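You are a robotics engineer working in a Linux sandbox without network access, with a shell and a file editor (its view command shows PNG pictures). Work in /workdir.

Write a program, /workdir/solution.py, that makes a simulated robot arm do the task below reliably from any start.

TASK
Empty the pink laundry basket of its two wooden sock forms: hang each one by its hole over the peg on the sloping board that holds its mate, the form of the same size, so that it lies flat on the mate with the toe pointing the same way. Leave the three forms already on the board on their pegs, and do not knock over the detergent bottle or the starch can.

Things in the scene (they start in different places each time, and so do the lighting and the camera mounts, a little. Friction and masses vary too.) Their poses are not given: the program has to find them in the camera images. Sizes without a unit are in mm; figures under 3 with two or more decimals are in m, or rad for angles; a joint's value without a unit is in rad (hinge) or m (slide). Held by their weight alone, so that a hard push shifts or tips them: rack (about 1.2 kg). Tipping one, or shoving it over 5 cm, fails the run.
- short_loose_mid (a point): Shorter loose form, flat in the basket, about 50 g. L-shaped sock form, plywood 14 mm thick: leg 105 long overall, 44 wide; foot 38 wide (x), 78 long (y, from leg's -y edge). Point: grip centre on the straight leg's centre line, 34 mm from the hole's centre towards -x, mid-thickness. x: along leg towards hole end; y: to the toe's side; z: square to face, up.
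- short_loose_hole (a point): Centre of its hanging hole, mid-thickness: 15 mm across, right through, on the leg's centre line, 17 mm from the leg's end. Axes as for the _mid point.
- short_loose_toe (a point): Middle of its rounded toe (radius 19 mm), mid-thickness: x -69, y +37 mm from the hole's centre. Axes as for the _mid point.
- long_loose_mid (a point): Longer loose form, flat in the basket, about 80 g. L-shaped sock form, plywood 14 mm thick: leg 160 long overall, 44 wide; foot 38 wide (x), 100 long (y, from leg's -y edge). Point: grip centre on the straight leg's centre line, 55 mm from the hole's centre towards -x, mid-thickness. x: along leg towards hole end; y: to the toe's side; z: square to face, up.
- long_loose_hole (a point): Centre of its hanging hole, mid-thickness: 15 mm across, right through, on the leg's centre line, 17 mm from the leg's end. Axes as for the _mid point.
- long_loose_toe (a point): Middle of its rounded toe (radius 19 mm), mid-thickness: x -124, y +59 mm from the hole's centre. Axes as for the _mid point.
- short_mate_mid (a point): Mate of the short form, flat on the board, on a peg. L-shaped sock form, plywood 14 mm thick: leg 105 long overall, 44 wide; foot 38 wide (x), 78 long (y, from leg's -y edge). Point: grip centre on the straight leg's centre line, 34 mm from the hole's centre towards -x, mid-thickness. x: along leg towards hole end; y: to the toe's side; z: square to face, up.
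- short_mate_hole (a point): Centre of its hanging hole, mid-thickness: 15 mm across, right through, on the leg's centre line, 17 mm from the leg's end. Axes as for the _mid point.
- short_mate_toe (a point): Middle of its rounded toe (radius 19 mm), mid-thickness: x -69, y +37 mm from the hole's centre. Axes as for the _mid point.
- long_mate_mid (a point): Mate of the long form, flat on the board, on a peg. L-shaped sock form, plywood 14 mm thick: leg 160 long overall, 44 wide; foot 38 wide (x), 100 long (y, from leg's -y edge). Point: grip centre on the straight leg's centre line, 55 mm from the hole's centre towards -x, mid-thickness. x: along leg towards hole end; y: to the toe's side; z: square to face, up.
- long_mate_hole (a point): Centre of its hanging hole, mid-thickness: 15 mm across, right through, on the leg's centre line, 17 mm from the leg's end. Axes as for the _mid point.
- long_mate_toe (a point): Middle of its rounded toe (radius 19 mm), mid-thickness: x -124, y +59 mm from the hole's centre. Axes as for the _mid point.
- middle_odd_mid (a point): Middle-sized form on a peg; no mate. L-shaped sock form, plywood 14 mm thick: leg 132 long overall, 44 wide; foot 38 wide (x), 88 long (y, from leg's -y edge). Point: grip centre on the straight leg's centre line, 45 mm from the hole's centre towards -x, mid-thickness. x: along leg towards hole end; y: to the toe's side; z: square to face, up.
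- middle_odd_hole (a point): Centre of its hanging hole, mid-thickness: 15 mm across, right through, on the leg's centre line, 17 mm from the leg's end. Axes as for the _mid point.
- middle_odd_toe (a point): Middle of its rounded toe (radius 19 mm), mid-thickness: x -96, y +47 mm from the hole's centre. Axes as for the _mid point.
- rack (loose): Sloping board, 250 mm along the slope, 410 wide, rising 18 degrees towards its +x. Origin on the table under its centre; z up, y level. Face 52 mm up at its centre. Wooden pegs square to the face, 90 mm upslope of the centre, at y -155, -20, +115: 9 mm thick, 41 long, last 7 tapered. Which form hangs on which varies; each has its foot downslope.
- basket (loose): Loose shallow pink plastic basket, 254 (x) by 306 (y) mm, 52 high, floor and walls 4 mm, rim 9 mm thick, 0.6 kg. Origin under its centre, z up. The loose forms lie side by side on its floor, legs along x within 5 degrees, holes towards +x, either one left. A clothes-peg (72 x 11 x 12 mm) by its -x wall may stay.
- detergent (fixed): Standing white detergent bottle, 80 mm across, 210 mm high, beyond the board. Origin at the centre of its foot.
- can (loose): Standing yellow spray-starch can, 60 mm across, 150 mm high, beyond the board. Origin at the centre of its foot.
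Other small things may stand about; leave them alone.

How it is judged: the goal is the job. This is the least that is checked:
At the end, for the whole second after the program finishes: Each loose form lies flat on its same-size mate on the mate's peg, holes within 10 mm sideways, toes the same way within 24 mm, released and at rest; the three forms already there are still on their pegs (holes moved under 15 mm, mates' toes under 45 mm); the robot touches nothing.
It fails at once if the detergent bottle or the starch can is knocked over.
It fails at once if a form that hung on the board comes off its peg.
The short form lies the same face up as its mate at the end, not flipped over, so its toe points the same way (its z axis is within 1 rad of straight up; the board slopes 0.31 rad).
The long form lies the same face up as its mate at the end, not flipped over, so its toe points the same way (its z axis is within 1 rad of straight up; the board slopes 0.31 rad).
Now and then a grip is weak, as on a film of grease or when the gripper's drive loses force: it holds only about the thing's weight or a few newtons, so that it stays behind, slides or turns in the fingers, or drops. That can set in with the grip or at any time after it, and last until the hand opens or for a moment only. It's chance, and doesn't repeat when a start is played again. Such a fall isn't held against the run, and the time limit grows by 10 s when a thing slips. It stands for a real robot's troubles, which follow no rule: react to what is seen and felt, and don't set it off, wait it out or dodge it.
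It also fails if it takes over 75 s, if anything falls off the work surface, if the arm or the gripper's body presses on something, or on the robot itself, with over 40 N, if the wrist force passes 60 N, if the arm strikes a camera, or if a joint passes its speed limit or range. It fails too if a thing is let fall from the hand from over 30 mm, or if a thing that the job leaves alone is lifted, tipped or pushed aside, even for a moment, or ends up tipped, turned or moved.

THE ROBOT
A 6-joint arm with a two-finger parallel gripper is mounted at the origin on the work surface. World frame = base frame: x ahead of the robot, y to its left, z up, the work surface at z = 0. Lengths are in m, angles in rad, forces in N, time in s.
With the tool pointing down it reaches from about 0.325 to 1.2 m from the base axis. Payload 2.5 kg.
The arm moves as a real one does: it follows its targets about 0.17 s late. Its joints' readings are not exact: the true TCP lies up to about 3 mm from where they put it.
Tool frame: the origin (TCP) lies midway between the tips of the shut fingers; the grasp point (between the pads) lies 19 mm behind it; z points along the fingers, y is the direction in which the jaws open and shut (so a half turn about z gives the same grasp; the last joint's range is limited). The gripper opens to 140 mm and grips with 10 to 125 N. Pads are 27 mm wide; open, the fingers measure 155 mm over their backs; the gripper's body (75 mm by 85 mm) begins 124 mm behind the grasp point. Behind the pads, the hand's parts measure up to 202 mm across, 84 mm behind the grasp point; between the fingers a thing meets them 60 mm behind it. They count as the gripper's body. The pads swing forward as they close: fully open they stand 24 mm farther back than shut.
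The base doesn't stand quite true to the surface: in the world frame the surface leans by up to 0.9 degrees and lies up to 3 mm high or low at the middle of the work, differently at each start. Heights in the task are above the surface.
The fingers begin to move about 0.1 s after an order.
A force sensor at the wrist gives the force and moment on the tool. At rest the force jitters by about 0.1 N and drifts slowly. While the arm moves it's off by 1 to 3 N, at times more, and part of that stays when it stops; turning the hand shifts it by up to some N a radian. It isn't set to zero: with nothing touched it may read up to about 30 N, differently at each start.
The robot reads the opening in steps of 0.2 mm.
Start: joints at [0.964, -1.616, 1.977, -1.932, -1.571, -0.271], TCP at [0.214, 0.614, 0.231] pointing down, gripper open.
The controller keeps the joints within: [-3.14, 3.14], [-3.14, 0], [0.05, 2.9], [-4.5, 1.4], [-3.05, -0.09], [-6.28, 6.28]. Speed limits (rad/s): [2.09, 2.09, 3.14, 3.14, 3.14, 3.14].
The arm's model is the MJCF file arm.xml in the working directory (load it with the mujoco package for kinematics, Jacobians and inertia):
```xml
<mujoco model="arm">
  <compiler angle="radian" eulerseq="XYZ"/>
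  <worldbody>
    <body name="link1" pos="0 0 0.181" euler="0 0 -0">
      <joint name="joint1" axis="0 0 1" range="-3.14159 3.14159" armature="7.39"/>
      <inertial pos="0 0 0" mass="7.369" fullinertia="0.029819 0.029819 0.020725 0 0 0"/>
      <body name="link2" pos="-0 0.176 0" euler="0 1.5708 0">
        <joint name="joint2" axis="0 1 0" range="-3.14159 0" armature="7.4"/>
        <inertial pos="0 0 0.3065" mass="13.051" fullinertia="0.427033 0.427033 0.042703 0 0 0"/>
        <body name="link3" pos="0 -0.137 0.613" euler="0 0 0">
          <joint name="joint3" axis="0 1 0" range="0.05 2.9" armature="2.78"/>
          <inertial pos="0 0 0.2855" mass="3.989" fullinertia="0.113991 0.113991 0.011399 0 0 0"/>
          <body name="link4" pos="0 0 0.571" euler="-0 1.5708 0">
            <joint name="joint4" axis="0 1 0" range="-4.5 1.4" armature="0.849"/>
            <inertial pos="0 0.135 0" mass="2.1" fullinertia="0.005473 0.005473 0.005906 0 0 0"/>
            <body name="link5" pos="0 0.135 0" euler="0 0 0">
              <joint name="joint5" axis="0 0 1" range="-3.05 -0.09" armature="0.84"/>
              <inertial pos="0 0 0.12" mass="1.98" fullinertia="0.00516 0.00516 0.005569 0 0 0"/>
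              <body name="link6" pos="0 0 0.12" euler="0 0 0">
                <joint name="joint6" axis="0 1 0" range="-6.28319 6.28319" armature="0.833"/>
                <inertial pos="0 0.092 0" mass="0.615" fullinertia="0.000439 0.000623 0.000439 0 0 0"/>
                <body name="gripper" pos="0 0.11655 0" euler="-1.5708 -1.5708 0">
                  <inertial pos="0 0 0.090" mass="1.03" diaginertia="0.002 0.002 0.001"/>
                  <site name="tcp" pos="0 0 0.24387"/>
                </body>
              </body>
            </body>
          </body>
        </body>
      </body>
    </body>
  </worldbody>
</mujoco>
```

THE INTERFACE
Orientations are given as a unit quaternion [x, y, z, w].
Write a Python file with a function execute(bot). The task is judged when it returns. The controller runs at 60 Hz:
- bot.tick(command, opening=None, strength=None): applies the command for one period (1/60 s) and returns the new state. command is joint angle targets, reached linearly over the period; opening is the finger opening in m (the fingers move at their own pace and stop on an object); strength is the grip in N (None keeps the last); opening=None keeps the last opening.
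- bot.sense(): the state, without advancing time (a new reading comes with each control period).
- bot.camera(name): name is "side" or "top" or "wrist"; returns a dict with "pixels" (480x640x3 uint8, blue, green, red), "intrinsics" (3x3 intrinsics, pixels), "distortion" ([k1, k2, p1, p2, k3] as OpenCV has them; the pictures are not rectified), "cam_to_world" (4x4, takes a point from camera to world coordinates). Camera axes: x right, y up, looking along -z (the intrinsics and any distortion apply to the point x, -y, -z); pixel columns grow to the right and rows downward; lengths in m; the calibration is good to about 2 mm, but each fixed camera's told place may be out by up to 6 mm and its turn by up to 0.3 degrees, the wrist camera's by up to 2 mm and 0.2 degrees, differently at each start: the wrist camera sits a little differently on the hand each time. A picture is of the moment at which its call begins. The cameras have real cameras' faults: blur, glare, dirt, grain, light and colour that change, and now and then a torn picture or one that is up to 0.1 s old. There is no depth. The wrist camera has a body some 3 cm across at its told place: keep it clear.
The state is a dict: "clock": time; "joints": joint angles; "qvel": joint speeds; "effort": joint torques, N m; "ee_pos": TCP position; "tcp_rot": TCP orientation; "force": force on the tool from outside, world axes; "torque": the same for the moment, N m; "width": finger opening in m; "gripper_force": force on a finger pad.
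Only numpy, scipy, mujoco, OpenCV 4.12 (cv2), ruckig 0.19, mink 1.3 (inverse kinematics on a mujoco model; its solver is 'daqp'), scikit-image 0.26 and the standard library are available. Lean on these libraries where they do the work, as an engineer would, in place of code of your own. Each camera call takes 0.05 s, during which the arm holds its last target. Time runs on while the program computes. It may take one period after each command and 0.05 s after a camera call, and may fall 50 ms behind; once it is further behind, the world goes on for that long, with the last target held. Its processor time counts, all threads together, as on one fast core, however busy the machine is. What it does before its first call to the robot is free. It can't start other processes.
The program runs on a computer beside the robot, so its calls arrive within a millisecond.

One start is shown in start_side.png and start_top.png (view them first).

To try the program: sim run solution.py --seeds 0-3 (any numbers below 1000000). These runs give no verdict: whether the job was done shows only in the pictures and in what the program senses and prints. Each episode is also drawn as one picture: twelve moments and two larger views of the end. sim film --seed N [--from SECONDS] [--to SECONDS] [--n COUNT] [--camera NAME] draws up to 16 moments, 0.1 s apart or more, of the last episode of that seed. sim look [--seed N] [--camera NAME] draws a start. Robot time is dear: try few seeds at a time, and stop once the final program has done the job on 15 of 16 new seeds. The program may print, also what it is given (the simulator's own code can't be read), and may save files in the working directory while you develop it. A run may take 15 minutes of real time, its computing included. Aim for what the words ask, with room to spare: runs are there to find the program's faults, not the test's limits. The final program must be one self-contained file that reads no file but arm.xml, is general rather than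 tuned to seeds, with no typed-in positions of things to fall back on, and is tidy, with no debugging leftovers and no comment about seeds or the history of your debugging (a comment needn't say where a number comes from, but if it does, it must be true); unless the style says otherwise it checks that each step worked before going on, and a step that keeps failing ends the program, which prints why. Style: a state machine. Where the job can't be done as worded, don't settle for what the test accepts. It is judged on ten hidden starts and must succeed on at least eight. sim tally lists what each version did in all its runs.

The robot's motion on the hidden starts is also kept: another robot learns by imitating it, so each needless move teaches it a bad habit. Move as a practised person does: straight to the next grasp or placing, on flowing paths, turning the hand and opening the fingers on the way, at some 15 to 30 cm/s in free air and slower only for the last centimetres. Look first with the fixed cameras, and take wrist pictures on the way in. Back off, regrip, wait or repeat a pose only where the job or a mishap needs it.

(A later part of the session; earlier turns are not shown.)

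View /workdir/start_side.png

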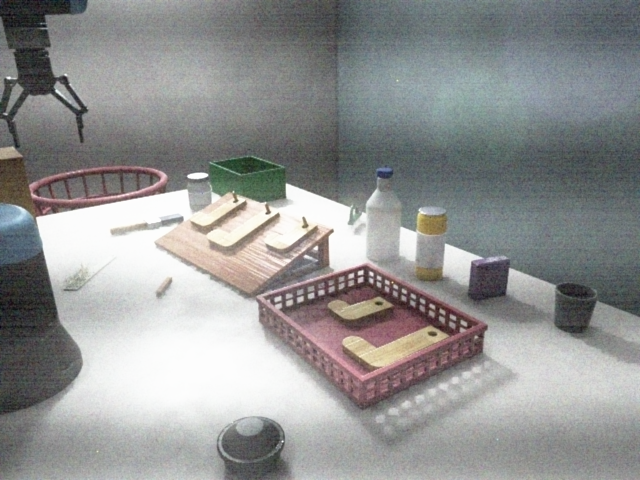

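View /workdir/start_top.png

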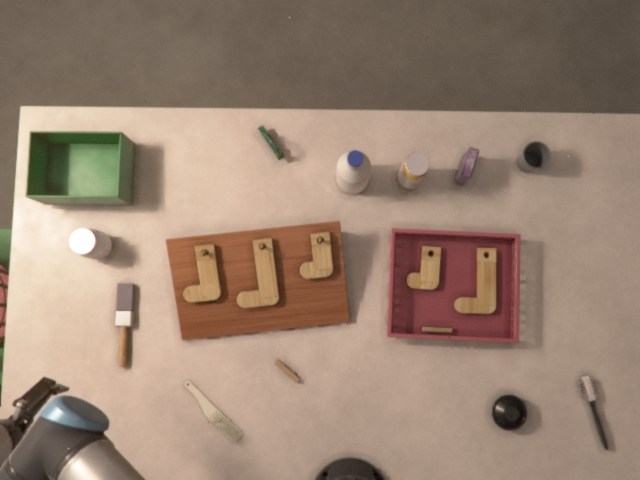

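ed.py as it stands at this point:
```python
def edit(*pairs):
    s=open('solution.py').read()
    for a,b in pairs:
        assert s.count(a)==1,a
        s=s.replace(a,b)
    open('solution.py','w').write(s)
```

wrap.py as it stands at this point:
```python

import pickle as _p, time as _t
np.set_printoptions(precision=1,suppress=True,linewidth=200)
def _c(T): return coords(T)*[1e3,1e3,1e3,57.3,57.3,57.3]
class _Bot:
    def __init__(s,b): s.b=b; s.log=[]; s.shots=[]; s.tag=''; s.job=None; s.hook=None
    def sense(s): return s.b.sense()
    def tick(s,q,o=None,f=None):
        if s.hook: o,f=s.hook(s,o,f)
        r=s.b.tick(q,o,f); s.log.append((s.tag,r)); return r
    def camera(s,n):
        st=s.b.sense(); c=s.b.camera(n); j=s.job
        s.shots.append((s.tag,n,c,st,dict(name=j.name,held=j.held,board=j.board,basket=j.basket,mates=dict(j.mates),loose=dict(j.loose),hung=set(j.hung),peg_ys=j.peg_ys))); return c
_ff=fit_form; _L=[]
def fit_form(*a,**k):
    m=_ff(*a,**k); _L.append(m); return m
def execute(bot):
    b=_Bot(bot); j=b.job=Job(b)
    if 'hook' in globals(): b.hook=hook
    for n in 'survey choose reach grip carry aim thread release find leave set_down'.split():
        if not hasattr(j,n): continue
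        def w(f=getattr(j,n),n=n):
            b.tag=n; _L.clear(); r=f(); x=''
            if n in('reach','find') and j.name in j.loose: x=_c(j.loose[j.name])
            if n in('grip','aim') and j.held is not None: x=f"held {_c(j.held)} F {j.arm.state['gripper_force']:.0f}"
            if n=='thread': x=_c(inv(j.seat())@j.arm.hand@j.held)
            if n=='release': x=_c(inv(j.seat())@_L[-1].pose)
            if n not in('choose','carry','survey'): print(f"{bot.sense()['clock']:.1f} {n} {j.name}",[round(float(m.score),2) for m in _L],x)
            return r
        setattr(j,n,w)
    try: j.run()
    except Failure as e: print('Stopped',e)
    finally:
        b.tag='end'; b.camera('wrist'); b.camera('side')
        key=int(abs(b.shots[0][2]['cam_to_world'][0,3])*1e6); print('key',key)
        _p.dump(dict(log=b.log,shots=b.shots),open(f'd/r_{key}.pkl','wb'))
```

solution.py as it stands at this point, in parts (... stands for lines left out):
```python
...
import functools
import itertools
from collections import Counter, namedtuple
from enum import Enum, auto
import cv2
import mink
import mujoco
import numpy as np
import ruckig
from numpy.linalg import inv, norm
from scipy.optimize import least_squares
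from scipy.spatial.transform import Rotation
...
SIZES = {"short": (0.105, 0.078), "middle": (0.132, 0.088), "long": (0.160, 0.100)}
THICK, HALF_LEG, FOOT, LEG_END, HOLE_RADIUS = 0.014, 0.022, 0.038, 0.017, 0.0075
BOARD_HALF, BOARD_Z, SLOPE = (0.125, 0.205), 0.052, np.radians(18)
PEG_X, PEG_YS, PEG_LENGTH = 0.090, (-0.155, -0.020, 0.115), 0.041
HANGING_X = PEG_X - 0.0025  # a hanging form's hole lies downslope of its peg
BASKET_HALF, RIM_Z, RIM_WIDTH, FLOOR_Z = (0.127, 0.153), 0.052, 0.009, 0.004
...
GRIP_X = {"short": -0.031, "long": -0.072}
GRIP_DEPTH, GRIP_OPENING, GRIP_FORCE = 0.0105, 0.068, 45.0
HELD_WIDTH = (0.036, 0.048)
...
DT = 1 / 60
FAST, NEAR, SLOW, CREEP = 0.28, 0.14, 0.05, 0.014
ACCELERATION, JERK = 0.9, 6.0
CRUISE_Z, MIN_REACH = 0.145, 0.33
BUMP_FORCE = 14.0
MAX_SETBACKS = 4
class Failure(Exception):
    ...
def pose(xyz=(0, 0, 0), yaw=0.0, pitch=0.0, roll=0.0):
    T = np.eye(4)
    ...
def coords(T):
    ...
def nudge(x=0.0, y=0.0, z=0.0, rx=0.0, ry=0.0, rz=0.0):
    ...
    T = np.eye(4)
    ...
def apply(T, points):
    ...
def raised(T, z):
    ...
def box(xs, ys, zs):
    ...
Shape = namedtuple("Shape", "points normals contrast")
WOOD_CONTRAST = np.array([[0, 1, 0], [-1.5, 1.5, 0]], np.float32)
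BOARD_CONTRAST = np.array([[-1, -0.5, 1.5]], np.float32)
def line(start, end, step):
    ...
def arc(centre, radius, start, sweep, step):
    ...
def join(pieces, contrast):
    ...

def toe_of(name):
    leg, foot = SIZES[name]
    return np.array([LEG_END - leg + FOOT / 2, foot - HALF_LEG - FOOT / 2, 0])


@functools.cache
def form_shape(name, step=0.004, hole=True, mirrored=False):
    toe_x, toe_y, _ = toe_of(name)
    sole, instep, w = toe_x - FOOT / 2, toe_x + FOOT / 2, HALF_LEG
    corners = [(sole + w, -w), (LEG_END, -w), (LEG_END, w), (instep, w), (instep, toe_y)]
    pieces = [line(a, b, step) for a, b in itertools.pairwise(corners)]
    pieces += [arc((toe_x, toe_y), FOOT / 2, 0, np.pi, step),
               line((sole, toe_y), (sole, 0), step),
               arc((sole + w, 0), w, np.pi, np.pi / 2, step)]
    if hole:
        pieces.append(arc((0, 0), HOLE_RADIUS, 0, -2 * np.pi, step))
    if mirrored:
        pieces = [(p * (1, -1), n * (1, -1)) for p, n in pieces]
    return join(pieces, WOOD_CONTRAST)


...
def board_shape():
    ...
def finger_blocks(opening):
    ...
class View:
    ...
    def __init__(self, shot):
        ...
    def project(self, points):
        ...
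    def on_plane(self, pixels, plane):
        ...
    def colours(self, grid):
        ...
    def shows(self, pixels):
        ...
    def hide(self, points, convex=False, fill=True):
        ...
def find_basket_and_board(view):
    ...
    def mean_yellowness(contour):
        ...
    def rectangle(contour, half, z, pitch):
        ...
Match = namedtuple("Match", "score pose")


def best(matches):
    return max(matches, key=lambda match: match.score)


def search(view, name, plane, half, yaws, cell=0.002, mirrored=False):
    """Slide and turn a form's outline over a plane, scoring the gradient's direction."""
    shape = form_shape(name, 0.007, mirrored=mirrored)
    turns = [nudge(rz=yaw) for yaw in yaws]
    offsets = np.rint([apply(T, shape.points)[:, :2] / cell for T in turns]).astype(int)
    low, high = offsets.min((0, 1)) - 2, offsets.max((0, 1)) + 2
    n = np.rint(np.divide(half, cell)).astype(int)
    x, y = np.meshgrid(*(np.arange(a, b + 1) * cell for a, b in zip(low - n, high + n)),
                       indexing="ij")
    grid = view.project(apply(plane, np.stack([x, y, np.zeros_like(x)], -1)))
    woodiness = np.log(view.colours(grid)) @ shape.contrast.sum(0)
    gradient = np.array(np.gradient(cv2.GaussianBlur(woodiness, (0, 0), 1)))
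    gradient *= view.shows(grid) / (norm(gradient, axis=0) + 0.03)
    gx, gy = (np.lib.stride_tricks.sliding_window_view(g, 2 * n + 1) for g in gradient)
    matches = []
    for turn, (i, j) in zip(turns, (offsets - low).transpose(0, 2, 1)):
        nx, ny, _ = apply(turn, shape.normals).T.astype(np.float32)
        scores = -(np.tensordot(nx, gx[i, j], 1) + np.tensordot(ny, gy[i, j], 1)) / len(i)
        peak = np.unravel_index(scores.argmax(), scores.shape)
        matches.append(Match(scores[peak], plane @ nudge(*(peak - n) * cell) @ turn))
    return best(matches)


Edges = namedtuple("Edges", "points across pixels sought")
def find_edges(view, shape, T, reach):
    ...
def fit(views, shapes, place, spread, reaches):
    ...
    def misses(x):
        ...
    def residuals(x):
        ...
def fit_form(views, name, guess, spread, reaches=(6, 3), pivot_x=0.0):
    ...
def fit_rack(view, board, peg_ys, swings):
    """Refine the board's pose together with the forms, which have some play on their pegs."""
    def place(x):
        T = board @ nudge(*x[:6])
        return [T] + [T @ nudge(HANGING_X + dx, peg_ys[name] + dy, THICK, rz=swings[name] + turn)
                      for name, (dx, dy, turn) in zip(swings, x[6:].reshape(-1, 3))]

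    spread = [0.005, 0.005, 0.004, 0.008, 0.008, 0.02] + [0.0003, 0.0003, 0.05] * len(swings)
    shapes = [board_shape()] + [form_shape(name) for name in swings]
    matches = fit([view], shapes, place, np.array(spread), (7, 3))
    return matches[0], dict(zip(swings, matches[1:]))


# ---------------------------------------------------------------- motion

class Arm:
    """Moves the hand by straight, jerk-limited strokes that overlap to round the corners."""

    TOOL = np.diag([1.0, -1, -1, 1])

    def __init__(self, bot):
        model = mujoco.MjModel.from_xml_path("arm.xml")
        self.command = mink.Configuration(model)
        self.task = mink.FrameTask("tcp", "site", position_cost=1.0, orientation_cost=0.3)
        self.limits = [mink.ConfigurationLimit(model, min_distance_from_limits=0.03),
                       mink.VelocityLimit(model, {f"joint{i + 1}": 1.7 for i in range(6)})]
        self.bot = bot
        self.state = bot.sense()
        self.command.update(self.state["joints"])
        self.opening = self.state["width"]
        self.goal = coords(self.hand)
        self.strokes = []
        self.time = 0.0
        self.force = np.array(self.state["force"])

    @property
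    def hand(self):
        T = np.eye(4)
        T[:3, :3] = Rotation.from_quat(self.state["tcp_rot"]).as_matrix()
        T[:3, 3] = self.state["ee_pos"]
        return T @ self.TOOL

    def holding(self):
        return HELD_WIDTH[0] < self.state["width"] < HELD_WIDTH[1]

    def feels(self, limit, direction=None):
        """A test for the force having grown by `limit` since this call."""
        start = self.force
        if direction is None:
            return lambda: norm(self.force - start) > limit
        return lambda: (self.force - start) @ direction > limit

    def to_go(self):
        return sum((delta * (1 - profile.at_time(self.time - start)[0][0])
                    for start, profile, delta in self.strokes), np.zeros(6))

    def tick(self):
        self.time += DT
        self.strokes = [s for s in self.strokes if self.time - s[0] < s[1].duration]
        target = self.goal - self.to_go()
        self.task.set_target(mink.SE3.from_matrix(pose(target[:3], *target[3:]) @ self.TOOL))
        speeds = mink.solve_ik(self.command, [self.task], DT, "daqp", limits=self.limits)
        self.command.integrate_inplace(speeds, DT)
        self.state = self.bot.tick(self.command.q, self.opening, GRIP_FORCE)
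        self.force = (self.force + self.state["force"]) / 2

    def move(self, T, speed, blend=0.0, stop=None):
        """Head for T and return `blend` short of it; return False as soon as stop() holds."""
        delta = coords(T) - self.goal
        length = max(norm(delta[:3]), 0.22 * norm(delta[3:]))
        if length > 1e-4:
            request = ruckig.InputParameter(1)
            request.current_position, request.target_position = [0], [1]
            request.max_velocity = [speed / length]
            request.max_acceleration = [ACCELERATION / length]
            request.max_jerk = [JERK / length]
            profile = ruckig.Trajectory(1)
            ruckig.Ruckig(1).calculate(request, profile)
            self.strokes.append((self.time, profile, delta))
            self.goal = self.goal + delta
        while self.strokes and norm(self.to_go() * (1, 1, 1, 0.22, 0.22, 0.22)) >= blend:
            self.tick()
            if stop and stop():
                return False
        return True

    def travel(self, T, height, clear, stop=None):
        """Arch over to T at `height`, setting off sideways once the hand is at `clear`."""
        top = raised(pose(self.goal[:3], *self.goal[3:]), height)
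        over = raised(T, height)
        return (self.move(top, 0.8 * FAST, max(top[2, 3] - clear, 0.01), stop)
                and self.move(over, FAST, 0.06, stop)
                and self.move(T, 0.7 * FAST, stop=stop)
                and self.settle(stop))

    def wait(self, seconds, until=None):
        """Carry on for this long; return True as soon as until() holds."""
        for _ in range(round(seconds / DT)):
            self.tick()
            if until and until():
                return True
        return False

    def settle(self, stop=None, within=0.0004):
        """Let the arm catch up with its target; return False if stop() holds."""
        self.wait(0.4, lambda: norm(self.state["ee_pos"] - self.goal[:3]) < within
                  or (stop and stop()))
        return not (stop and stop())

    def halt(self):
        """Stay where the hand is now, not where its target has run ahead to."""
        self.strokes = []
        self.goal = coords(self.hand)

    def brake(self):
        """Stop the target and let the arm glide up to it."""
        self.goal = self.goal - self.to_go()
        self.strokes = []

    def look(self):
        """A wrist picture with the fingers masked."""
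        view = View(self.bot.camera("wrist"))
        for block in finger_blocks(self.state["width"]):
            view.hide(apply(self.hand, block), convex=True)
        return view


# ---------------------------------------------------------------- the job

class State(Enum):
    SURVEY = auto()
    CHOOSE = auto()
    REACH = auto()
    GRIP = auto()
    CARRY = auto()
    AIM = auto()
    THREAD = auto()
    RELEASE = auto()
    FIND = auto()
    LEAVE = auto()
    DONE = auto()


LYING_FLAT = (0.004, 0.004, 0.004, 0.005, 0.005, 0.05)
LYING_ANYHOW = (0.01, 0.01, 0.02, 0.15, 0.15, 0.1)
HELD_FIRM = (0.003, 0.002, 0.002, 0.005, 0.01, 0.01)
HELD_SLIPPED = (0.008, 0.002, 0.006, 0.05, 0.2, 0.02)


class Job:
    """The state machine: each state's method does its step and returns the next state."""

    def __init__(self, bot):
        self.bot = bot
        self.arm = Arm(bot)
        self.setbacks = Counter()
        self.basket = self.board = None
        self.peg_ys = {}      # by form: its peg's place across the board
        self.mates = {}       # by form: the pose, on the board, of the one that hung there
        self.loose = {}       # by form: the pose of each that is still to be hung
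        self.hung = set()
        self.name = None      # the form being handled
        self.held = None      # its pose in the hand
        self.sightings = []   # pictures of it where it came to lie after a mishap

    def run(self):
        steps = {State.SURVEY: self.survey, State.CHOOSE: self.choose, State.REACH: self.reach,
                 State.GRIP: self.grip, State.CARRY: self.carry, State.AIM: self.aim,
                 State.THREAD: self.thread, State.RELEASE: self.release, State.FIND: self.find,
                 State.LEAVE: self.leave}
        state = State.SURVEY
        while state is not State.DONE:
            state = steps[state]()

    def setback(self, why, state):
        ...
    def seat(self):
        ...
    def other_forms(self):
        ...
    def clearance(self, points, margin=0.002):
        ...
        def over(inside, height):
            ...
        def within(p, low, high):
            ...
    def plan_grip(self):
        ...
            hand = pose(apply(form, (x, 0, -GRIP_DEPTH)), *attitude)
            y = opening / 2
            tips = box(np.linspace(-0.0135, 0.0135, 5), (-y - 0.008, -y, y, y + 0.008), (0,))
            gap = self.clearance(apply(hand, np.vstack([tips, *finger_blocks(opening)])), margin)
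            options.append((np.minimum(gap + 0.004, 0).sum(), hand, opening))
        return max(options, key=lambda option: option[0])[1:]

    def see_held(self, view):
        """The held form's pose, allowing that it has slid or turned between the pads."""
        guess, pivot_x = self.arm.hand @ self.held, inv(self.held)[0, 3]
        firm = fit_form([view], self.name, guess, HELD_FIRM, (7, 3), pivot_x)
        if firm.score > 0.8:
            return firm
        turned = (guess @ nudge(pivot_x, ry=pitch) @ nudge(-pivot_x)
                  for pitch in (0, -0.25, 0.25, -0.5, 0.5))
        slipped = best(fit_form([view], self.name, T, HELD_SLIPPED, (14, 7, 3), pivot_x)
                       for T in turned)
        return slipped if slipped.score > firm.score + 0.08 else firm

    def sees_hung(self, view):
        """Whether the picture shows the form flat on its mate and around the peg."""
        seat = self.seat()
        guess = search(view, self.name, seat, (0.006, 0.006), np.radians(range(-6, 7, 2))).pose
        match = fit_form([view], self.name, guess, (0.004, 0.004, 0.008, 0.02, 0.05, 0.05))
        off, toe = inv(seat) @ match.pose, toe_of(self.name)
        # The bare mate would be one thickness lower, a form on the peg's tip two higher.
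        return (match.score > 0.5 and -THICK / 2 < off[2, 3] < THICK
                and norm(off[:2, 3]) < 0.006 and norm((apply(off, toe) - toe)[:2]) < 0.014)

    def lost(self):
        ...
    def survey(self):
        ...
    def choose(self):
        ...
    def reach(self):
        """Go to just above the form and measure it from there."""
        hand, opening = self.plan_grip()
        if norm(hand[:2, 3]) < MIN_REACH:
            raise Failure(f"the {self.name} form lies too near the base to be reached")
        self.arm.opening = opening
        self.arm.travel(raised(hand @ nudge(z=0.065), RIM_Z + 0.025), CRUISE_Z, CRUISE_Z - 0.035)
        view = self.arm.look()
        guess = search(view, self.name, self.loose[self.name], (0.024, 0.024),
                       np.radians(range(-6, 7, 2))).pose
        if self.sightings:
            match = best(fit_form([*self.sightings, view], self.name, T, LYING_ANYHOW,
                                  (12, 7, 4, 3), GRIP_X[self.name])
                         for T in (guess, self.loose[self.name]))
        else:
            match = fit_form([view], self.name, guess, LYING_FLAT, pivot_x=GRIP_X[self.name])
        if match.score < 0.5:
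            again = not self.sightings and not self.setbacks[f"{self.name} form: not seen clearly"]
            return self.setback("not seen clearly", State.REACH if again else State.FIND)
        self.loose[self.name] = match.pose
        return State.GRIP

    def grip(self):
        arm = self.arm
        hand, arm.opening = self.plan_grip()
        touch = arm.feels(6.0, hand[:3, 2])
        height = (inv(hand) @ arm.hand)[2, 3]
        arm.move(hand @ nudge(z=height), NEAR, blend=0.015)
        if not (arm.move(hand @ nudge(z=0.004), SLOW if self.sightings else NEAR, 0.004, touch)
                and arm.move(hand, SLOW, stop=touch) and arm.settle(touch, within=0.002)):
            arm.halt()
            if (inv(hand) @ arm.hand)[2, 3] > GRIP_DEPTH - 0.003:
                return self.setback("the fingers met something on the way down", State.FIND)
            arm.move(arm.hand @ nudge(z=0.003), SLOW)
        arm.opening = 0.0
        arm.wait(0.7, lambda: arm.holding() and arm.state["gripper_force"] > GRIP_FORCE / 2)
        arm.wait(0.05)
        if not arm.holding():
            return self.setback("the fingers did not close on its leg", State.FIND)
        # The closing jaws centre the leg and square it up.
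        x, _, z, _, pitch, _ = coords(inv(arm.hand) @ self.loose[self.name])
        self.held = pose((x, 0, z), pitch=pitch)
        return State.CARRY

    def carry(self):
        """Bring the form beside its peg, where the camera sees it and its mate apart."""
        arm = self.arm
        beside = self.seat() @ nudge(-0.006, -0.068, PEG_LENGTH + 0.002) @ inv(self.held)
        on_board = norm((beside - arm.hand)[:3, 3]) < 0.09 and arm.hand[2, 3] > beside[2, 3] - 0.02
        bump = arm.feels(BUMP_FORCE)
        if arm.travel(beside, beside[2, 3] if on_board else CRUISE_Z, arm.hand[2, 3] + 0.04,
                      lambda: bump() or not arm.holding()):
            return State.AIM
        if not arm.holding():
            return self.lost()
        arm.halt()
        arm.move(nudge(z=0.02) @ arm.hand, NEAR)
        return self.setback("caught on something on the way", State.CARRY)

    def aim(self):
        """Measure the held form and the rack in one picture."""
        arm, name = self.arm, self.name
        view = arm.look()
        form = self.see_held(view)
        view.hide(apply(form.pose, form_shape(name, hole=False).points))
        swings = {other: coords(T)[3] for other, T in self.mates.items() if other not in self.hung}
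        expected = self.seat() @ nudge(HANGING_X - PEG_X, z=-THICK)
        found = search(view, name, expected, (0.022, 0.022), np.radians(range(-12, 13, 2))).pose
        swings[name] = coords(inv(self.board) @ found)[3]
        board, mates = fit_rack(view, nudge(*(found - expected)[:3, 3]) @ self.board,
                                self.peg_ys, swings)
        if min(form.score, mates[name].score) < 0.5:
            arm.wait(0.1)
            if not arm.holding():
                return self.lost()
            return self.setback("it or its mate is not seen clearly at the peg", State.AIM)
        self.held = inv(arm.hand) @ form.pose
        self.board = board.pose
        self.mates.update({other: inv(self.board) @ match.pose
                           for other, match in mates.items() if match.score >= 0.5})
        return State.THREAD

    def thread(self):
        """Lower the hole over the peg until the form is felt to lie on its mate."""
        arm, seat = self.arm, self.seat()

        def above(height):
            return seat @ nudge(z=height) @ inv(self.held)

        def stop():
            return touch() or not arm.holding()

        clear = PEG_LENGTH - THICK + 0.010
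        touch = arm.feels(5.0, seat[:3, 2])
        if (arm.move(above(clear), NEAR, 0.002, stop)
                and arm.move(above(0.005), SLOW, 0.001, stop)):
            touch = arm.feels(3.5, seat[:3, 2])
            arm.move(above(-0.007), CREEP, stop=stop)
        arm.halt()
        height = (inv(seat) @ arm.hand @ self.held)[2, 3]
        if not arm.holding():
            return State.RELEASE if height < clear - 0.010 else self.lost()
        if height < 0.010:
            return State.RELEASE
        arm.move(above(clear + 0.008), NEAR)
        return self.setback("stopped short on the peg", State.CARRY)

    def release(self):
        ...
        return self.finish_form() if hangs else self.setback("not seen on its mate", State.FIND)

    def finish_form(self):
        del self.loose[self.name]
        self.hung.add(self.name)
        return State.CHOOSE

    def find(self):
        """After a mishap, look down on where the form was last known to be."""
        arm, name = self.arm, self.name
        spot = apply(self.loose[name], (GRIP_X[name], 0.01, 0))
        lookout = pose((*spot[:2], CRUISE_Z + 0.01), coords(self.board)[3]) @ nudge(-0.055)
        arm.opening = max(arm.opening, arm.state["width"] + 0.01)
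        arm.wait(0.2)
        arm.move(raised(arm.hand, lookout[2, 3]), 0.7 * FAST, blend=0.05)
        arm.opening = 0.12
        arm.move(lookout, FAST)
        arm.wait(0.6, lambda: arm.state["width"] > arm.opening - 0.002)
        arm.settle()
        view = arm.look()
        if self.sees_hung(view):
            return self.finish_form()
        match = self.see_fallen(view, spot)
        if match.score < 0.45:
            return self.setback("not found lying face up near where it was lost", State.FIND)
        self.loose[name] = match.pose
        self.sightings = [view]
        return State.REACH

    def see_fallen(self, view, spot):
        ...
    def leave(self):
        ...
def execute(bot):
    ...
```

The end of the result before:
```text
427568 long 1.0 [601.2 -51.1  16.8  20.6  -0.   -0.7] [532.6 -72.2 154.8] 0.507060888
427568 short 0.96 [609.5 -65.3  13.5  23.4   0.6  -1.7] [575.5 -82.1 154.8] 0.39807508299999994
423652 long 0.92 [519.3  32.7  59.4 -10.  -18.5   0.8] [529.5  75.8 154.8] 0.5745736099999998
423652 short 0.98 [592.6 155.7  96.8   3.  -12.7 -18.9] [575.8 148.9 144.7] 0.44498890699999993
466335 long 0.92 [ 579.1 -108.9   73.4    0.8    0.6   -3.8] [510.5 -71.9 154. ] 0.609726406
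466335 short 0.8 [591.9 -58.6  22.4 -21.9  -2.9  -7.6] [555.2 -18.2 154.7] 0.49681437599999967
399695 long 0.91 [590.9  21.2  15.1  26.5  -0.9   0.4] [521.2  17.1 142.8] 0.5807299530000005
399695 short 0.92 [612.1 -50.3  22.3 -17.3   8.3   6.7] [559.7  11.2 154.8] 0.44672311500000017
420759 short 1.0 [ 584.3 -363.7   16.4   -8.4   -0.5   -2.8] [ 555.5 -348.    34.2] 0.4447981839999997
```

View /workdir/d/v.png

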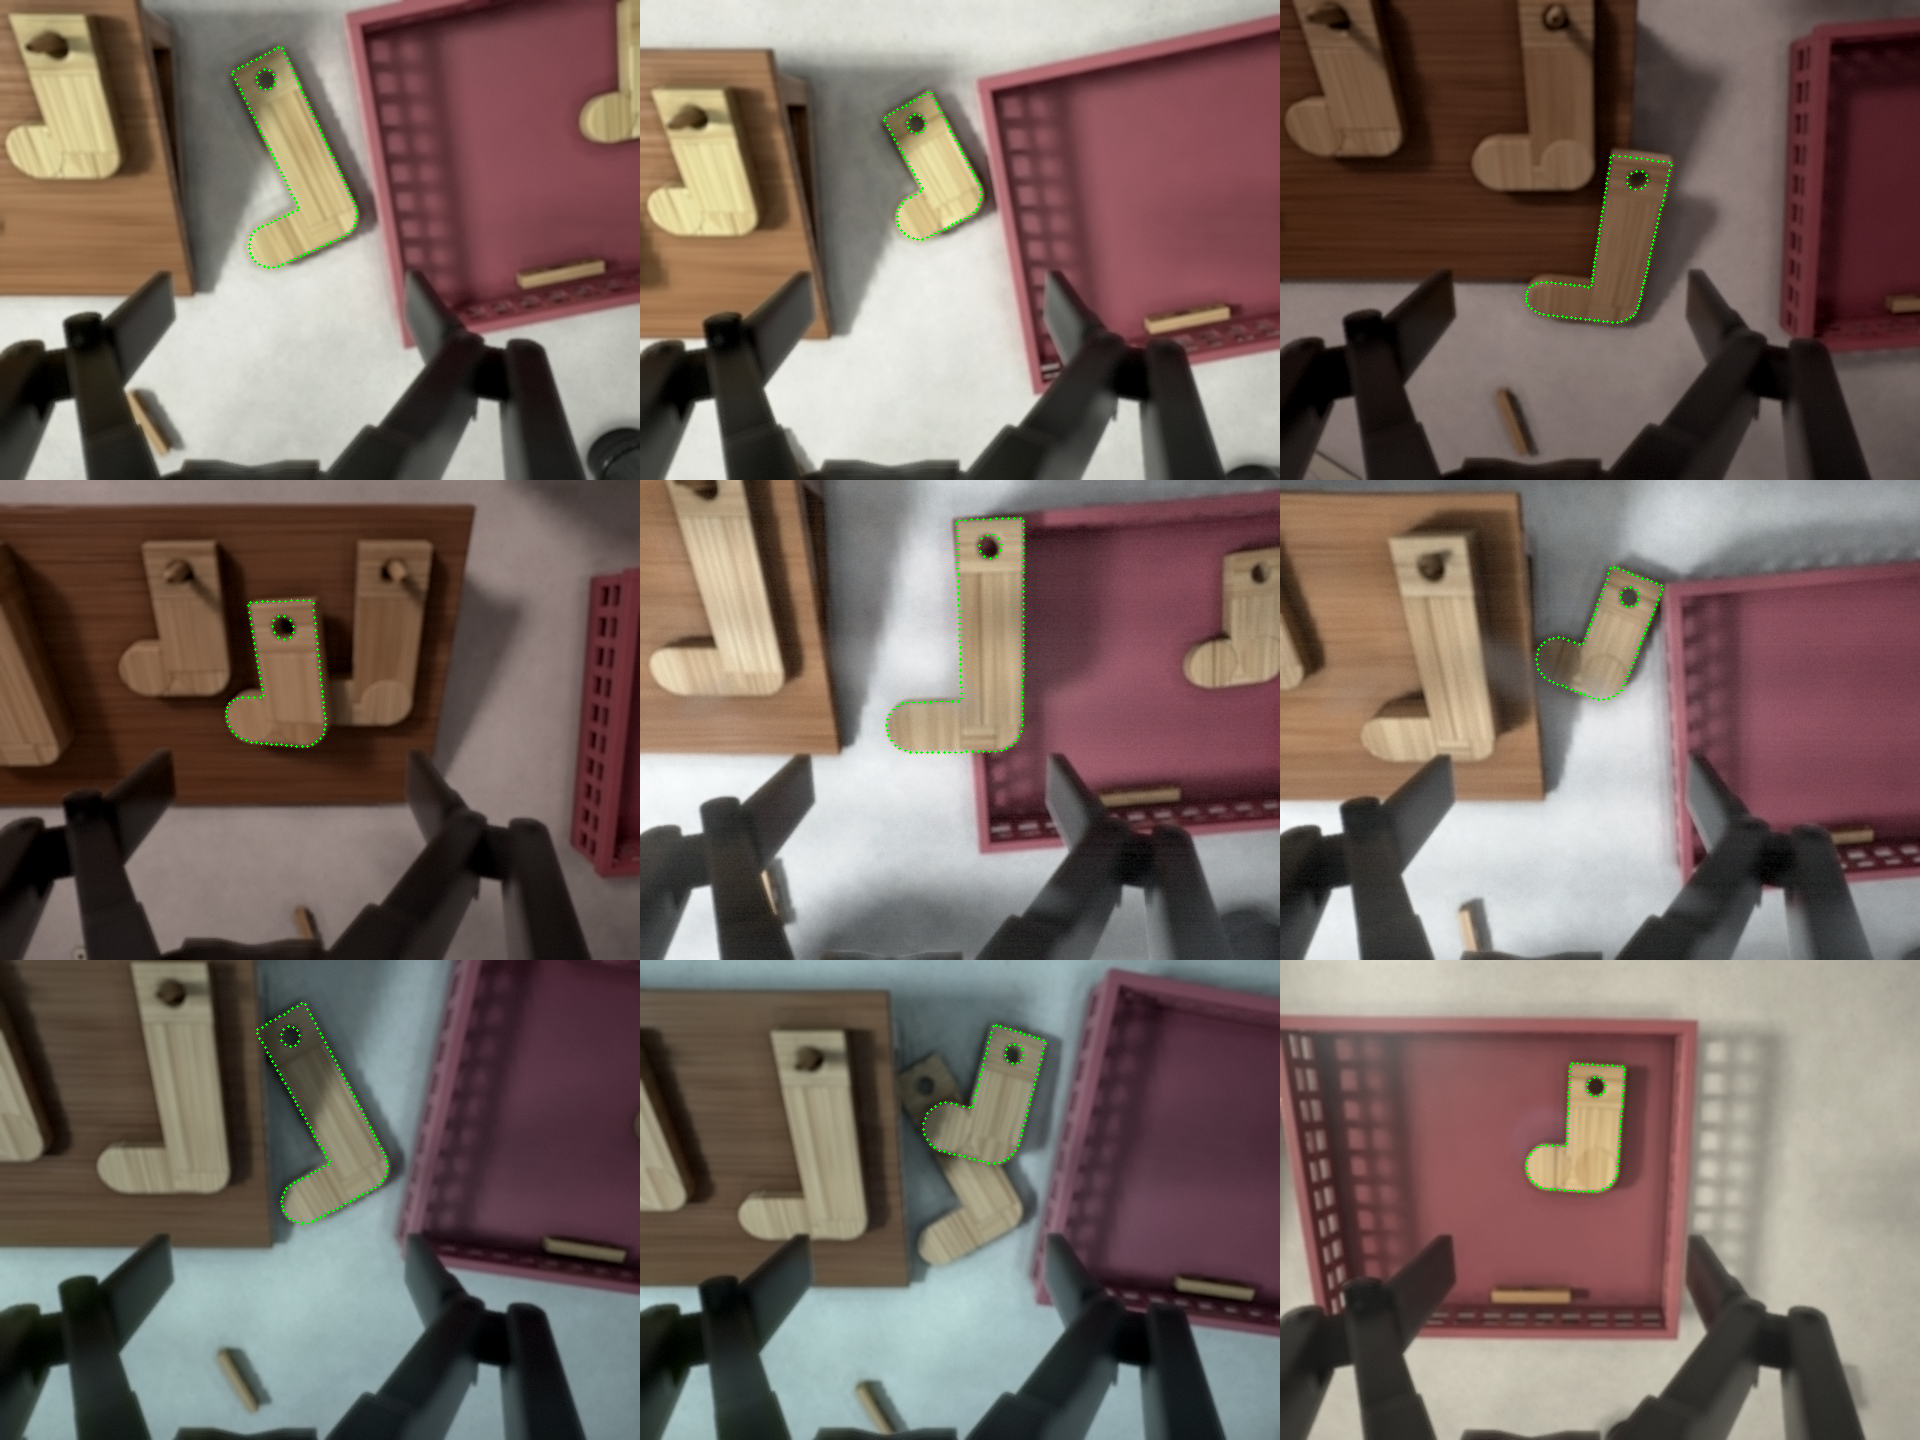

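```bash
cd /workdir; python - <<'E'
from ed import edit
edit(
('''        # The bare mate would be one thickness lower, a form on the peg's tip two higher.
        return (match.score > 0.5 and -THICK / 2 < off[2, 3] < THICK
''','''        # The bare mate would be one thickness lower, a form on the peg's tip two higher.
        # A pair reads some millimetres high, as the mate's edges enlarge its outline.
        return (match.score > 0.5 and -0.003 < off[2, 3] < 0.016
'''),
('''        if self.sees_hung(view):
            return self.finish_form()
        match = self.see_fallen(view, spot)
''','''        match = self.see_fallen(view, spot)
        from_seat = inv(self.seat())
        lost_at_peg = norm((from_seat @ self.loose[name])[:2, 3]) < 0.02
        elsewhere = match.score > 0.7 and norm((from_seat @ match.pose)[:2, 3]) > 0.008
        if lost_at_peg and not elsewhere and self.sees_hung(view):
            return self.finish_form()
'''),
("@ nudge(-0.055)","@ nudge(-0.04)"),
('''        arm.wait(0.7, lambda: arm.holding() and arm.state["gripper_force"] > GRIP_FORCE / 2)
        arm.wait(0.05)''','''        arm.wait(0.7, lambda: arm.state["width"] < HELD_WIDTH[1])
        arm.wait(0.08)'''),
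('''        self.loose[self.name] = match.pose
        return State.GRIP
''','''        if not self.homes:
            # The first close look also shows how far out the top camera's layout is.
            shift = nudge(*(match.pose - self.loose[self.name])[:2, 3])
            self.basket, self.board = shift @ self.basket, shift @ self.board
            self.loose = {name: shift @ T for name, T in self.loose.items()}
            self.homes = dict(self.loose)
        self.loose[self.name] = match.pose
        return State.GRIP
'''),
('''        self.hung = set()
''','''        self.homes = {}       # by form: where it lay in the basket
        self.hung = set()
'''),
('''        view = self.arm.look()
        guess = search(view, self.name, self.loose[self.name], (0.024, 0.024),
                       np.radians(range(-6, 7, 2))).pose
        if self.sightings:
            match = best(fit_form([*self.sightings, view], self.name, T, LYING_ANYHOW,
                                  (12, 7, 4, 3), GRIP_X[self.name])
                         for T in (guess, self.loose[self.name]))
        else:
            match = fit_form([view], self.name, guess, LYING_FLAT, pivot_x=GRIP_X[self.name])
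        if match.score < 0.5:
            again = not self.sightings and not self.setbacks[f"{self.name} form: not seen clearly"]
            return self.setback("not seen clearly", State.REACH if again else State.FIND)
''','''        match = self.observe(self.see_lying)
        if match.score < SEEN:
            return self.setback("not seen where it should lie", State.FIND)
'''),
('''    def see_held(self, view):''','''    def observe(self, see):
        """The best Match that see() gets from up to three pictures; a clear one is enough."""
        matches = [see(self.arm.look())]
        while len(matches) < 3 and matches[-1].score < CLEARLY_SEEN:
            matches.append(see(self.arm.look()))
        return best(matches)

    def see_lying(self, view):
        """The pose of the form that is about to be gripped."""
        name, last = self.name, self.loose[self.name]
        guess = search(view, name, last, (0.024, 0.024), np.radians(range(-6, 7, 2))).pose
        if not self.sightings:
            return fit_form([view], name, guess, LYING_FLAT, pivot_x=GRIP_X[name])
        return best(fit_form([*self.sightings, view], name, T, LYING_ANYHOW, (12, 7, 4, 3),
                             GRIP_X[name]) for T in (guess, last))

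    def see_held(self, view):'''),
('''        if firm.score > 0.8:
            return firm
        turned = (guess @ nudge(pivot_x, ry=pitch) @ nudge(-pivot_x)
                  for pitch in (0, -0.25, 0.25, -0.5, 0.5))
        slipped = best(fit_form([view], self.name, T, HELD_SLIPPED, (14, 7, 3), pivot_x)
                       for T in turned)
        return slipped if slipped.score > firm.score + 0.08 else firm
''','''        if firm.score >= CLEARLY_SEEN:
            return firm
        matches = [firm]
        for pitch in (0, -0.25, 0.25, -0.5, 0.5, -0.8):
            turned = guess @ nudge(pivot_x, ry=pitch) @ nudge(-pivot_x)
            match = fit_form([view], self.name, turned, HELD_SLIPPED, (14, 7, 3), pivot_x)
            _, y, z = (inv(match.pose) @ self.arm.hand)[:3, 3]
            between_pads = abs(y) < 0.005 and -0.022 < z < 0.008
            if between_pads and match.score > firm.score + 0.08:
                matches.append(match)
        return best(matches)

    def see_rack(self, view):
        """The Matches of the board and of the forms that hang on it alone."""
        swings = {name: coords(T)[3] for name, T in self.mates.items() if name not in self.hung}
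        expected = self.seat() @ nudge(HANGING_X - PEG_X, z=-THICK)
        found = search(view, self.name, expected, (0.02, 0.02), np.radians(range(-20, 21, 2))).pose
        swings[self.name] = coords(inv(self.board) @ found)[3]
        return fit_rack(view, nudge(*(found - expected)[:3, 3]) @ self.board, self.peg_ys, swings)
'''),
("    FIND = auto()\n","    CHECK_HOLD = auto()\n    SET_DOWN = auto()\n    FIND = auto()\n"),
('''State.RELEASE: self.release, State.FIND: self.find,
                 State.LEAVE: self.leave}''','''State.RELEASE: self.release,
                 State.CHECK_HOLD: self.check_hold, State.SET_DOWN: self.set_down,
                 State.FIND: self.find, State.LEAVE: self.leave}'''),
("LYING_FLAT = (","# How far a form may be from where it is expected: x, y, z and the turns about them.\nLYING_FLAT = ("),
("0.05, 0.2, 0.02)\n",'''0.05, 0.2, 0.02)

SEEN, CLEARLY_SEEN = 0.5, 0.75   # scores of a fit
USABLE_PITCH = (-0.55, 0.3)      # turn of a form in the fingers that the wrist can make up for
'''),
(", hole=True, mirrored=False):",", hole=True):"),
('''    if mirrored:
        pieces = [(p * (1, -1), n * (1, -1)) for p, n in pieces]
''',''),
("cell=0.002, mirrored=False","cell=0.002"),(", mirrored=mirrored",""),
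("if match.score < 0.45:\n            return self.setback(\"not found","if match.score < SEEN:\n            return self.setback(\"not found"),
('''    def observe(self''','''    def rise_needed(self, shifts):
        """How far the held form must rise to be above everything at each of these shifts."""
        underside = apply(self.arm.hand @ self.held @ nudge(z=-THICK), form_shape(self.name).points)
        return -self.clearance(np.vstack([underside + shift for shift in shifts])).min()

    def hold_is_usable(self):
        return USABLE_PITCH[0] < coords(self.held)[4] < USABLE_PITCH[1]

    # What the wrist camera sees.

    def observe(self'''),
)
s=open('solution.py').read()
a=s.index("    def carry(self)"); b=s.index("    def thread(self)")
s=s[:a]+'''    def carry(self):
        """Bring the form beside its peg, where the camera sees it and its mate apart."""
        arm = self.arm
        beside = self.seat() @ nudge(-0.006, -0.068, PEG_LENGTH + 0.002) @ inv(self.held)
        bump = arm.feels(BUMP_FORCE)

        def stop():
            return bump() or not arm.holding()

        way = (beside - arm.hand)[:3, 3]
        at_peg = norm(way) < 0.09 and way[2] < 0.02
        ahead = np.outer((0, 0.01, 0.02, 0.03, 0.04), way * (1, 1, 0) / norm(way[:2]))
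        clear = arm.hand[2, 3] + max(self.rise_needed(ahead), 0.035)
        if (self.slide_free(stop)
                and arm.travel(beside, beside[2, 3] if at_peg else CRUISE_Z, clear, stop)):
            return State.AIM
        if not arm.holding():
            return self.lost()
        arm.halt()
        return self.setback("caught on something on the way", State.CHECK_HOLD)

    def slide_free(self, stop):
        """Draw a fallen form out from under the edge of the board or of the basket's rim."""
        fallen, self.sightings = bool(self.sightings), []
        shifts = np.outer(sorted(0.006 * np.arange(-7, 8), key=abs), self.board[:3, 1])
        free = next((s for s in shifts if not fallen or self.rise_needed([s]) < 0.03), shifts[0])
        return not free.any() or self.arm.move(nudge(*free[:2], 0.003) @ self.arm.hand, SLOW,
                                               0.002, stop)

    def aim(self):
        """Measure the held form and the rack in one picture."""
        arm = self.arm
        for _ in range(3):
            view = arm.look()
            form = self.see_held(view)
            view.hide(apply(form.pose, form_shape(self.name, hole=False).points))
            board, mates = self.see_rack(view)
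            if min(form.score, mates[self.name].score) >= (SEEN + CLEARLY_SEEN) / 2:
                break
        arm.tick()
        if not arm.holding():
            return self.lost()
        if form.score >= SEEN:
            self.held = inv(arm.hand) @ form.pose
        if form.score < SEEN or not self.hold_is_usable():
            return self.setback("not seen lying well in the fingers", State.CHECK_HOLD)
        if mates[self.name].score < SEEN:
            return self.setback("its mate is not seen on the peg", State.AIM)
        self.board = board.pose
        self.mates.update({name: inv(self.board) @ match.pose
                           for name, match in mates.items() if match.score >= SEEN})
        return State.THREAD

'''+s[b:]
s=s.replace('''    def find(self):''','''    def check_hold(self):
        """Lift the form clear and see whether it can still be hung as it is held."""
        arm = self.arm
        arm.move(nudge(z=0.04) @ arm.hand, NEAR)
        arm.settle()
        if not arm.holding():
            return self.lost()
        form = self.observe(self.see_held)
        if form.score >= SEEN:
            self.held = inv(arm.hand) @ form.pose
            if self.hold_is_usable():
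                return State.CARRY
        return self.setback("has turned too far in the fingers", State.SET_DOWN)

    def set_down(self):
        """Lay the form back in the basket for a fresh grip, tilting the hand to level it."""
        arm = self.arm
        home = coords(self.homes[self.name] @ nudge(GRIP_X[self.name], z=-GRIP_DEPTH))
        # A form too steep to be seen hangs by its heavier end, heel down.
        tilt = 0.3 if self.hold_is_usable() else np.clip(-coords(self.held)[4], -0.5, 0.3)
        down = pose(home[:3], home[3], tilt)
        if arm.travel(raised(down, 0.1), CRUISE_Z + 0.05, CRUISE_Z + 0.03,
                      lambda: not arm.holding()):
            touch = arm.feels(4.0, (0, 0, 1))
            arm.move(down, 0.7 * SLOW, stop=lambda: touch() or not arm.holding())
        if not arm.holding():
            return self.lost()
        arm.halt()
        self.loose[self.name] = self.homes[self.name]
        return State.FIND

    def find(self):''')
open('solution.py','w').write(s)
E
sed -i 's/leave set_down/leave set_down check_hold/; s/n in(.grip.,.aim.)/n in("grip","aim","check_hold")/' wrap.py
cat > hook2.py <<'E'

_rng=np.random.default_rng(); _st={}
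def hook(b,o,f):
    j=b.job; s=j.arm.state
    if j.name=='short':   # momentary loose grip in transit
        e=_st.setdefault('s',dict(o=None,n=0,N=_rng.integers(1,7)))
        if e['o'] is None and b.tag=='carry' and s['ee_pos'][2]>.14: e['o']=.0432; print('LOOSEN',round(s['clock'],1),e['N'])
        if e['o'] is not None and e['n']<e['N']:
            if s['gripper_force']<.9 or e['n']: e['n']+=1
            else: e['o']+=.00003
            return e['o'],f
    elif j.name=='long':  # drop on the way to / at the peg
        e=_st.setdefault('l',dict(t=None,d=_rng.choice([.05,.03,.015,.004])))
        if b.tag=='thread' and e['t'] is None and abs((inv(j.seat())@j.arm.hand@j.held)[1,3])<e['d']: e['t']=s['clock']; print('DROP',e)
        if e['t'] is not None and s['clock']<e['t']+.17: return .047,f
    return o,f
E
cat solution.py wrap.py hook2.py > dev.py; time sim run dev.py --seeds 8-11
```

```text
seed 8: ran (27.14 s, 0.49 s of it while the program computed)
  peaks (forces smoothed over 0.04 s; joint_speed as a share of its limit): {'wrist_N': 10.74, 'joint_speed': 0.35}
  printed:
    4.2 reach long [1.0] [ 568.9 -192.4   20.5   14.6   -0.    -0. ]
    5.5 grip long [] held [71.7  0.  10.   0.   0.   0. ] F 45
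    7.6 aim long [0.95] held [72.3  0.5 10.4 -0.4 -0.   0. ] F 44
    DROP {'t': 8.35, 'd': np.float64(0.015)}
    8.7 s: long form: slipped out of the fingers
    8.7 thread long [] [ 0.1 -0.4 30.1  0.  -0.  -0. ]
    10.4 find long [0.64, 0.73, 1.0, 0.82, 0.09, 0.44, 0.98] 
    13.0 reach short [0.95] [ 602.8 -325.2   21.1    9.    -0.1   -0.2]
    14.2 grip short [] held [30.7  0.  10.   0.   0.   0. ] F 45
    LOOSEN 15.3 3
    16.0 s: short form: slipped out of the fingers
    17.4 find short [0.97, 0.97, 0.97, 0.94, 0.98, 0.97] [616.5 -47.3  14.1   7.5   1.4  -3.1]
    18.8 reach short [0.94, 0.95] [616.4 -47.   15.7   7.5  -1.2  -0.2]
    20.8 grip short [] held [ 6.6  0.  10.1  0.   0.   0. ] F 45
    22.8 aim short [0.84] held [ 9.9  0.2 12.6  0.2  0.8  0. ] F 45
    24.5 thread short [] [-0.1 -0.   2.9 -0.   0.  -0. ]
    25.0 release short [0.87] [-0.7 -0.1  4.  -0.2 -0.9 -0.7]
    Both forms hang on their mates.
    25.7 leave short [] 
    key 453022
seed 9: ran (36.87 s, 0.47 s of it while the program computed)
  peaks (forces smoothed over 0.04 s; joint_speed as a share of its limit): {'wrist_N': 14.59, 'joint_speed': 0.4}
  printed:
    4.4 reach short [0.95] [ 607.4 -236.5   22.7   -4.6   -0.    -0.1]
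    5.6 grip short [] held [30.6  0.  10.   0.   0.   0. ] F 45
    LOOSEN 6.7 4
    7.4 s: short form: slipped out of the fingers
    8.9 find short [0.26, 0.52, 0.42, 0.21, 0.34, 0.58] [625.8 -46.    8.7 -13.4  19.3  -7.4]
    10.4 reach short [0.62, 0.68, 0.64, 0.68, 0.58, 0.68] [624.8 -45.2  15.4 -10.6  -0.2  -0.7]
    13.1 grip short [] held [30.6  0.  10.   0.   0.   0. ] F 46
    15.1 aim short [0.9] held [31.8 -1.3 10.6 -0.1 -0.  -0. ] F 45
    17.0 thread short [] [-0.  -0.   1.4 -0.   0.  -0. ]
    17.5 release short [0.67] [ 0.6 -0.1  2.5 -0.7 -6.3 -1.8]
    20.3 reach long [0.98] [ 587.7 -370.5   22.2   -4.2    0.    -0.2]
    21.5 grip long [] held [71.7  0.  10.   0.   0.   0. ] F 46
    25.0 aim long [0.97] held [72.3 -1.2 10.6 -0.4  0.  -0.1] F 45
    DROP {'t': 25.575, 'd': np.float64(0.03)}
    25.9 s: long form: slipped out of the fingers
    25.9 thread long [] [ 0.1 -1.2 34.9  0.  -0.   0. ]
    27.5 find long [0.95, 0.56, 0.75, 0.95, 0.83, 0.86] [504.4 326.4  69.8   3.4 -22.3  -1.5]
    28.9 reach long [0.95, 0.95] [504.  326.1  67.7   3.3 -22.   -1.3]
    30.8 grip long [] held [71.5  0.  10.1  0.   0.   0. ] F 45
    32.5 aim long [0.97] held [72.1 -1.1 10.7 -0.4 -0.2  0. ] F 44
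    34.3 thread long [] [-0.  -0.   2.4  0.   0.  -0. ]
    34.7 release long [0.89] [-0.2 -0.3  4.   0.1 -0.4 -1.1]
    Both forms hang on their mates.
    35.5 leave long [] 
    key 438779
seed 10: ran (32.95 s, 0.43 s of it while the program computed)
  peaks (forces smoothed over 0.04 s; joint_speed as a share of its limit): {'wrist_N': 11.98, 'joint_speed': 0.4}
  printed:
    4.2 reach short [0.92] [ 545.  -174.8   21.7   10.    -0.    -0. ]
    5.4 grip short [] held [30.7  0.  10.   0.   0.   0. ] F 46
    LOOSEN 6.4 3
    7.2 s: short form: slipped out of the fingers
    8.6 find short [0.97, 0.87, 0.91, 0.94, 0.97, 0.97] [574.6  56.9 100.2 -26.6 -20.1   7.7]
    9.7 reach short [0.84, 0.84] [574.4  55.9  95.1 -27.6 -17.3   6.5]
    11.6 grip short [] held [30.6  0.  10.2  0.   0.   0. ] F 45
    13.1 aim short [0.83] held [31.8  1.2  9.   0.3 -0.4  0.1] F 44
    14.9 thread short [] [-0.   0.   2.9  0.  -0.   0. ]
    15.4 release short [0.85] [ 0.5 -0.3  7.2 -0.1 -1.2 -0.8]
    18.4 reach long [0.99] [ 573.  -306.6   18.8   13.3   -0.    -0. ]
    19.7 grip long [] held [71.8  0.  10.   0.   0.   0. ] F 46
    22.1 aim long [0.97] held [72.1  1.2 11.3 -0.1 -0.3  0.1] F 45
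    DROP {'t': 22.4917, 'd': np.float64(0.05)}
    22.8 s: long form: slipped out of the fingers
    22.8 thread long [] [-0.8 -7.8 37.8  0.  -0.  -0. ]
    24.3 find long [1.0, 1.0, 1.0, 1.0, 1.0, 0.97] [588.   25.9  97.9 -10.9 -17.9   1.3]
    25.4 reach long [0.95, 0.95] [588.7  25.7  97.5 -10.8 -17.7   1.7]
    27.2 grip long [] held [71.6  0.  10.1  0.   0.   0. ] F 45
    28.6 aim long [0.97] held [72.   1.4 10.  -0.1 -0.8  0.1] F 44
    30.4 thread long [] [-0.1 -0.   2.4  0.   0.  -0. ]
    30.8 release long [0.89] [-1.8 -0.   3.1  0.5 -0.7 -0.6]
    Both forms hang on their mates.
    31.6 leave long [] 
    key 465455
seed 11: ran (42.38 s, 0.72 s of it while the program computed)
  peaks (forces smoothed over 0.04 s; joint_speed as a share of its limit): {'wrist_N': 12.9, 'joint_speed': 0.39}
  printed:
    4.3 reach long [1.0] [ 604.7 -224.8   16.7  -14.    -0.2   -0.1]
    5.5 grip long [] held [71.6  0.  10.   0.   0.   0. ] F 46
    6.0 s: long form: slipped out of the fingers
    7.8 find long [1.0, 0.99, 0.99, 0.99, 1.0, 1.0] [ 603.4 -226.1   21.5  -14.    -2.4   -1.6]
    8.8 reach long [1.0, 1.0] [ 603.9 -225.8   21.3  -14.    -2.    -1.6]
    10.8 grip long [] held [71.5  0.  10.   0.   0.   0. ] F 45
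    13.3 aim long [0.98] held [72.8 -1.4  9.3 -0.2  0.4  0. ] F 45
    DROP {'t': 13.9333, 'd': np.float64(0.03)}
    14.3 s: long form: slipped out of the fingers
    14.3 thread long [] [ 0.1 -1.2 34.8  0.   0.   0. ]
    16.0 find long [0.98, 0.98, 0.97, 0.98, 0.93, 0.93] [432.3 207.   41.8 -10.8 -12.5  -1.5]
    17.5 reach long [0.92, 0.92] [432.2 206.4  38.6 -10.9 -12.1  -0.9]
    19.4 grip long [] held [71.5  0.  10.   0.   0.1  0. ] F 44
    21.2 aim long [0.97] held [72.2 -1.2 10.7 -0.3 -0.4 -0.1] F 44
    22.9 thread long [] [-0.1 -0.   3.9  0.   0.  -0. ]
    23.4 release long [0.93] [-1.1 -0.2  5.8  0.2 -1.  -1.1]
    26.7 reach short [0.98] [ 585.3 -363.3   18.1  -10.    -0.1   -0.1]
    28.0 grip short [] held [30.7  0.  10.   0.   0.   0. ] F 46
    LOOSEN 29.0 4
    29.8 s: short form: slipped out of the fingers
    31.1 find short [0.95, 0.9, 0.94, 0.92, 0.92, 0.9] [590.1 -73.4  12.6  -6.1  -0.7  -3.2]
    32.2 reach short [0.94, 0.94] [590.2 -73.2  11.3  -6.   -0.9  -1.9]
    34.2 grip short [] held [30.4  0.   9.8  0.   0.1  0. ] F 46
    35.4 s: short form: caught on something on the way
    36.3 check_hold short [0.93] held [32.9 -1.4 11.9 -0.   0.4  0. ] F 45
    38.1 aim short [0.87] held [33.5 -1.3 12.3 -0.1  0.4  0. ] F 45
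    39.8 thread short [] [-0.1 -0.1  4.7 -0.   0.  -0. ]
    40.2 release short [0.85] [ 1.1 -0.4  8.9 -0.2 -0.4 -1. ]
    Both forms hang on their mates.
    41.0 leave short [] 
    key 411487
seed 8 drawn, picture: /workdir/pics/film_22_8.png
seed 9 drawn, picture: /workdir/pics/film_22_9.png
seed 10 drawn, picture: /workdir/pics/film_22_10.png
seed 11 drawn, picture: /workdir/pics/film_22_11.png
4 run

real	2m45.423s
user	0m0.049s
sys	0m0.012s
```

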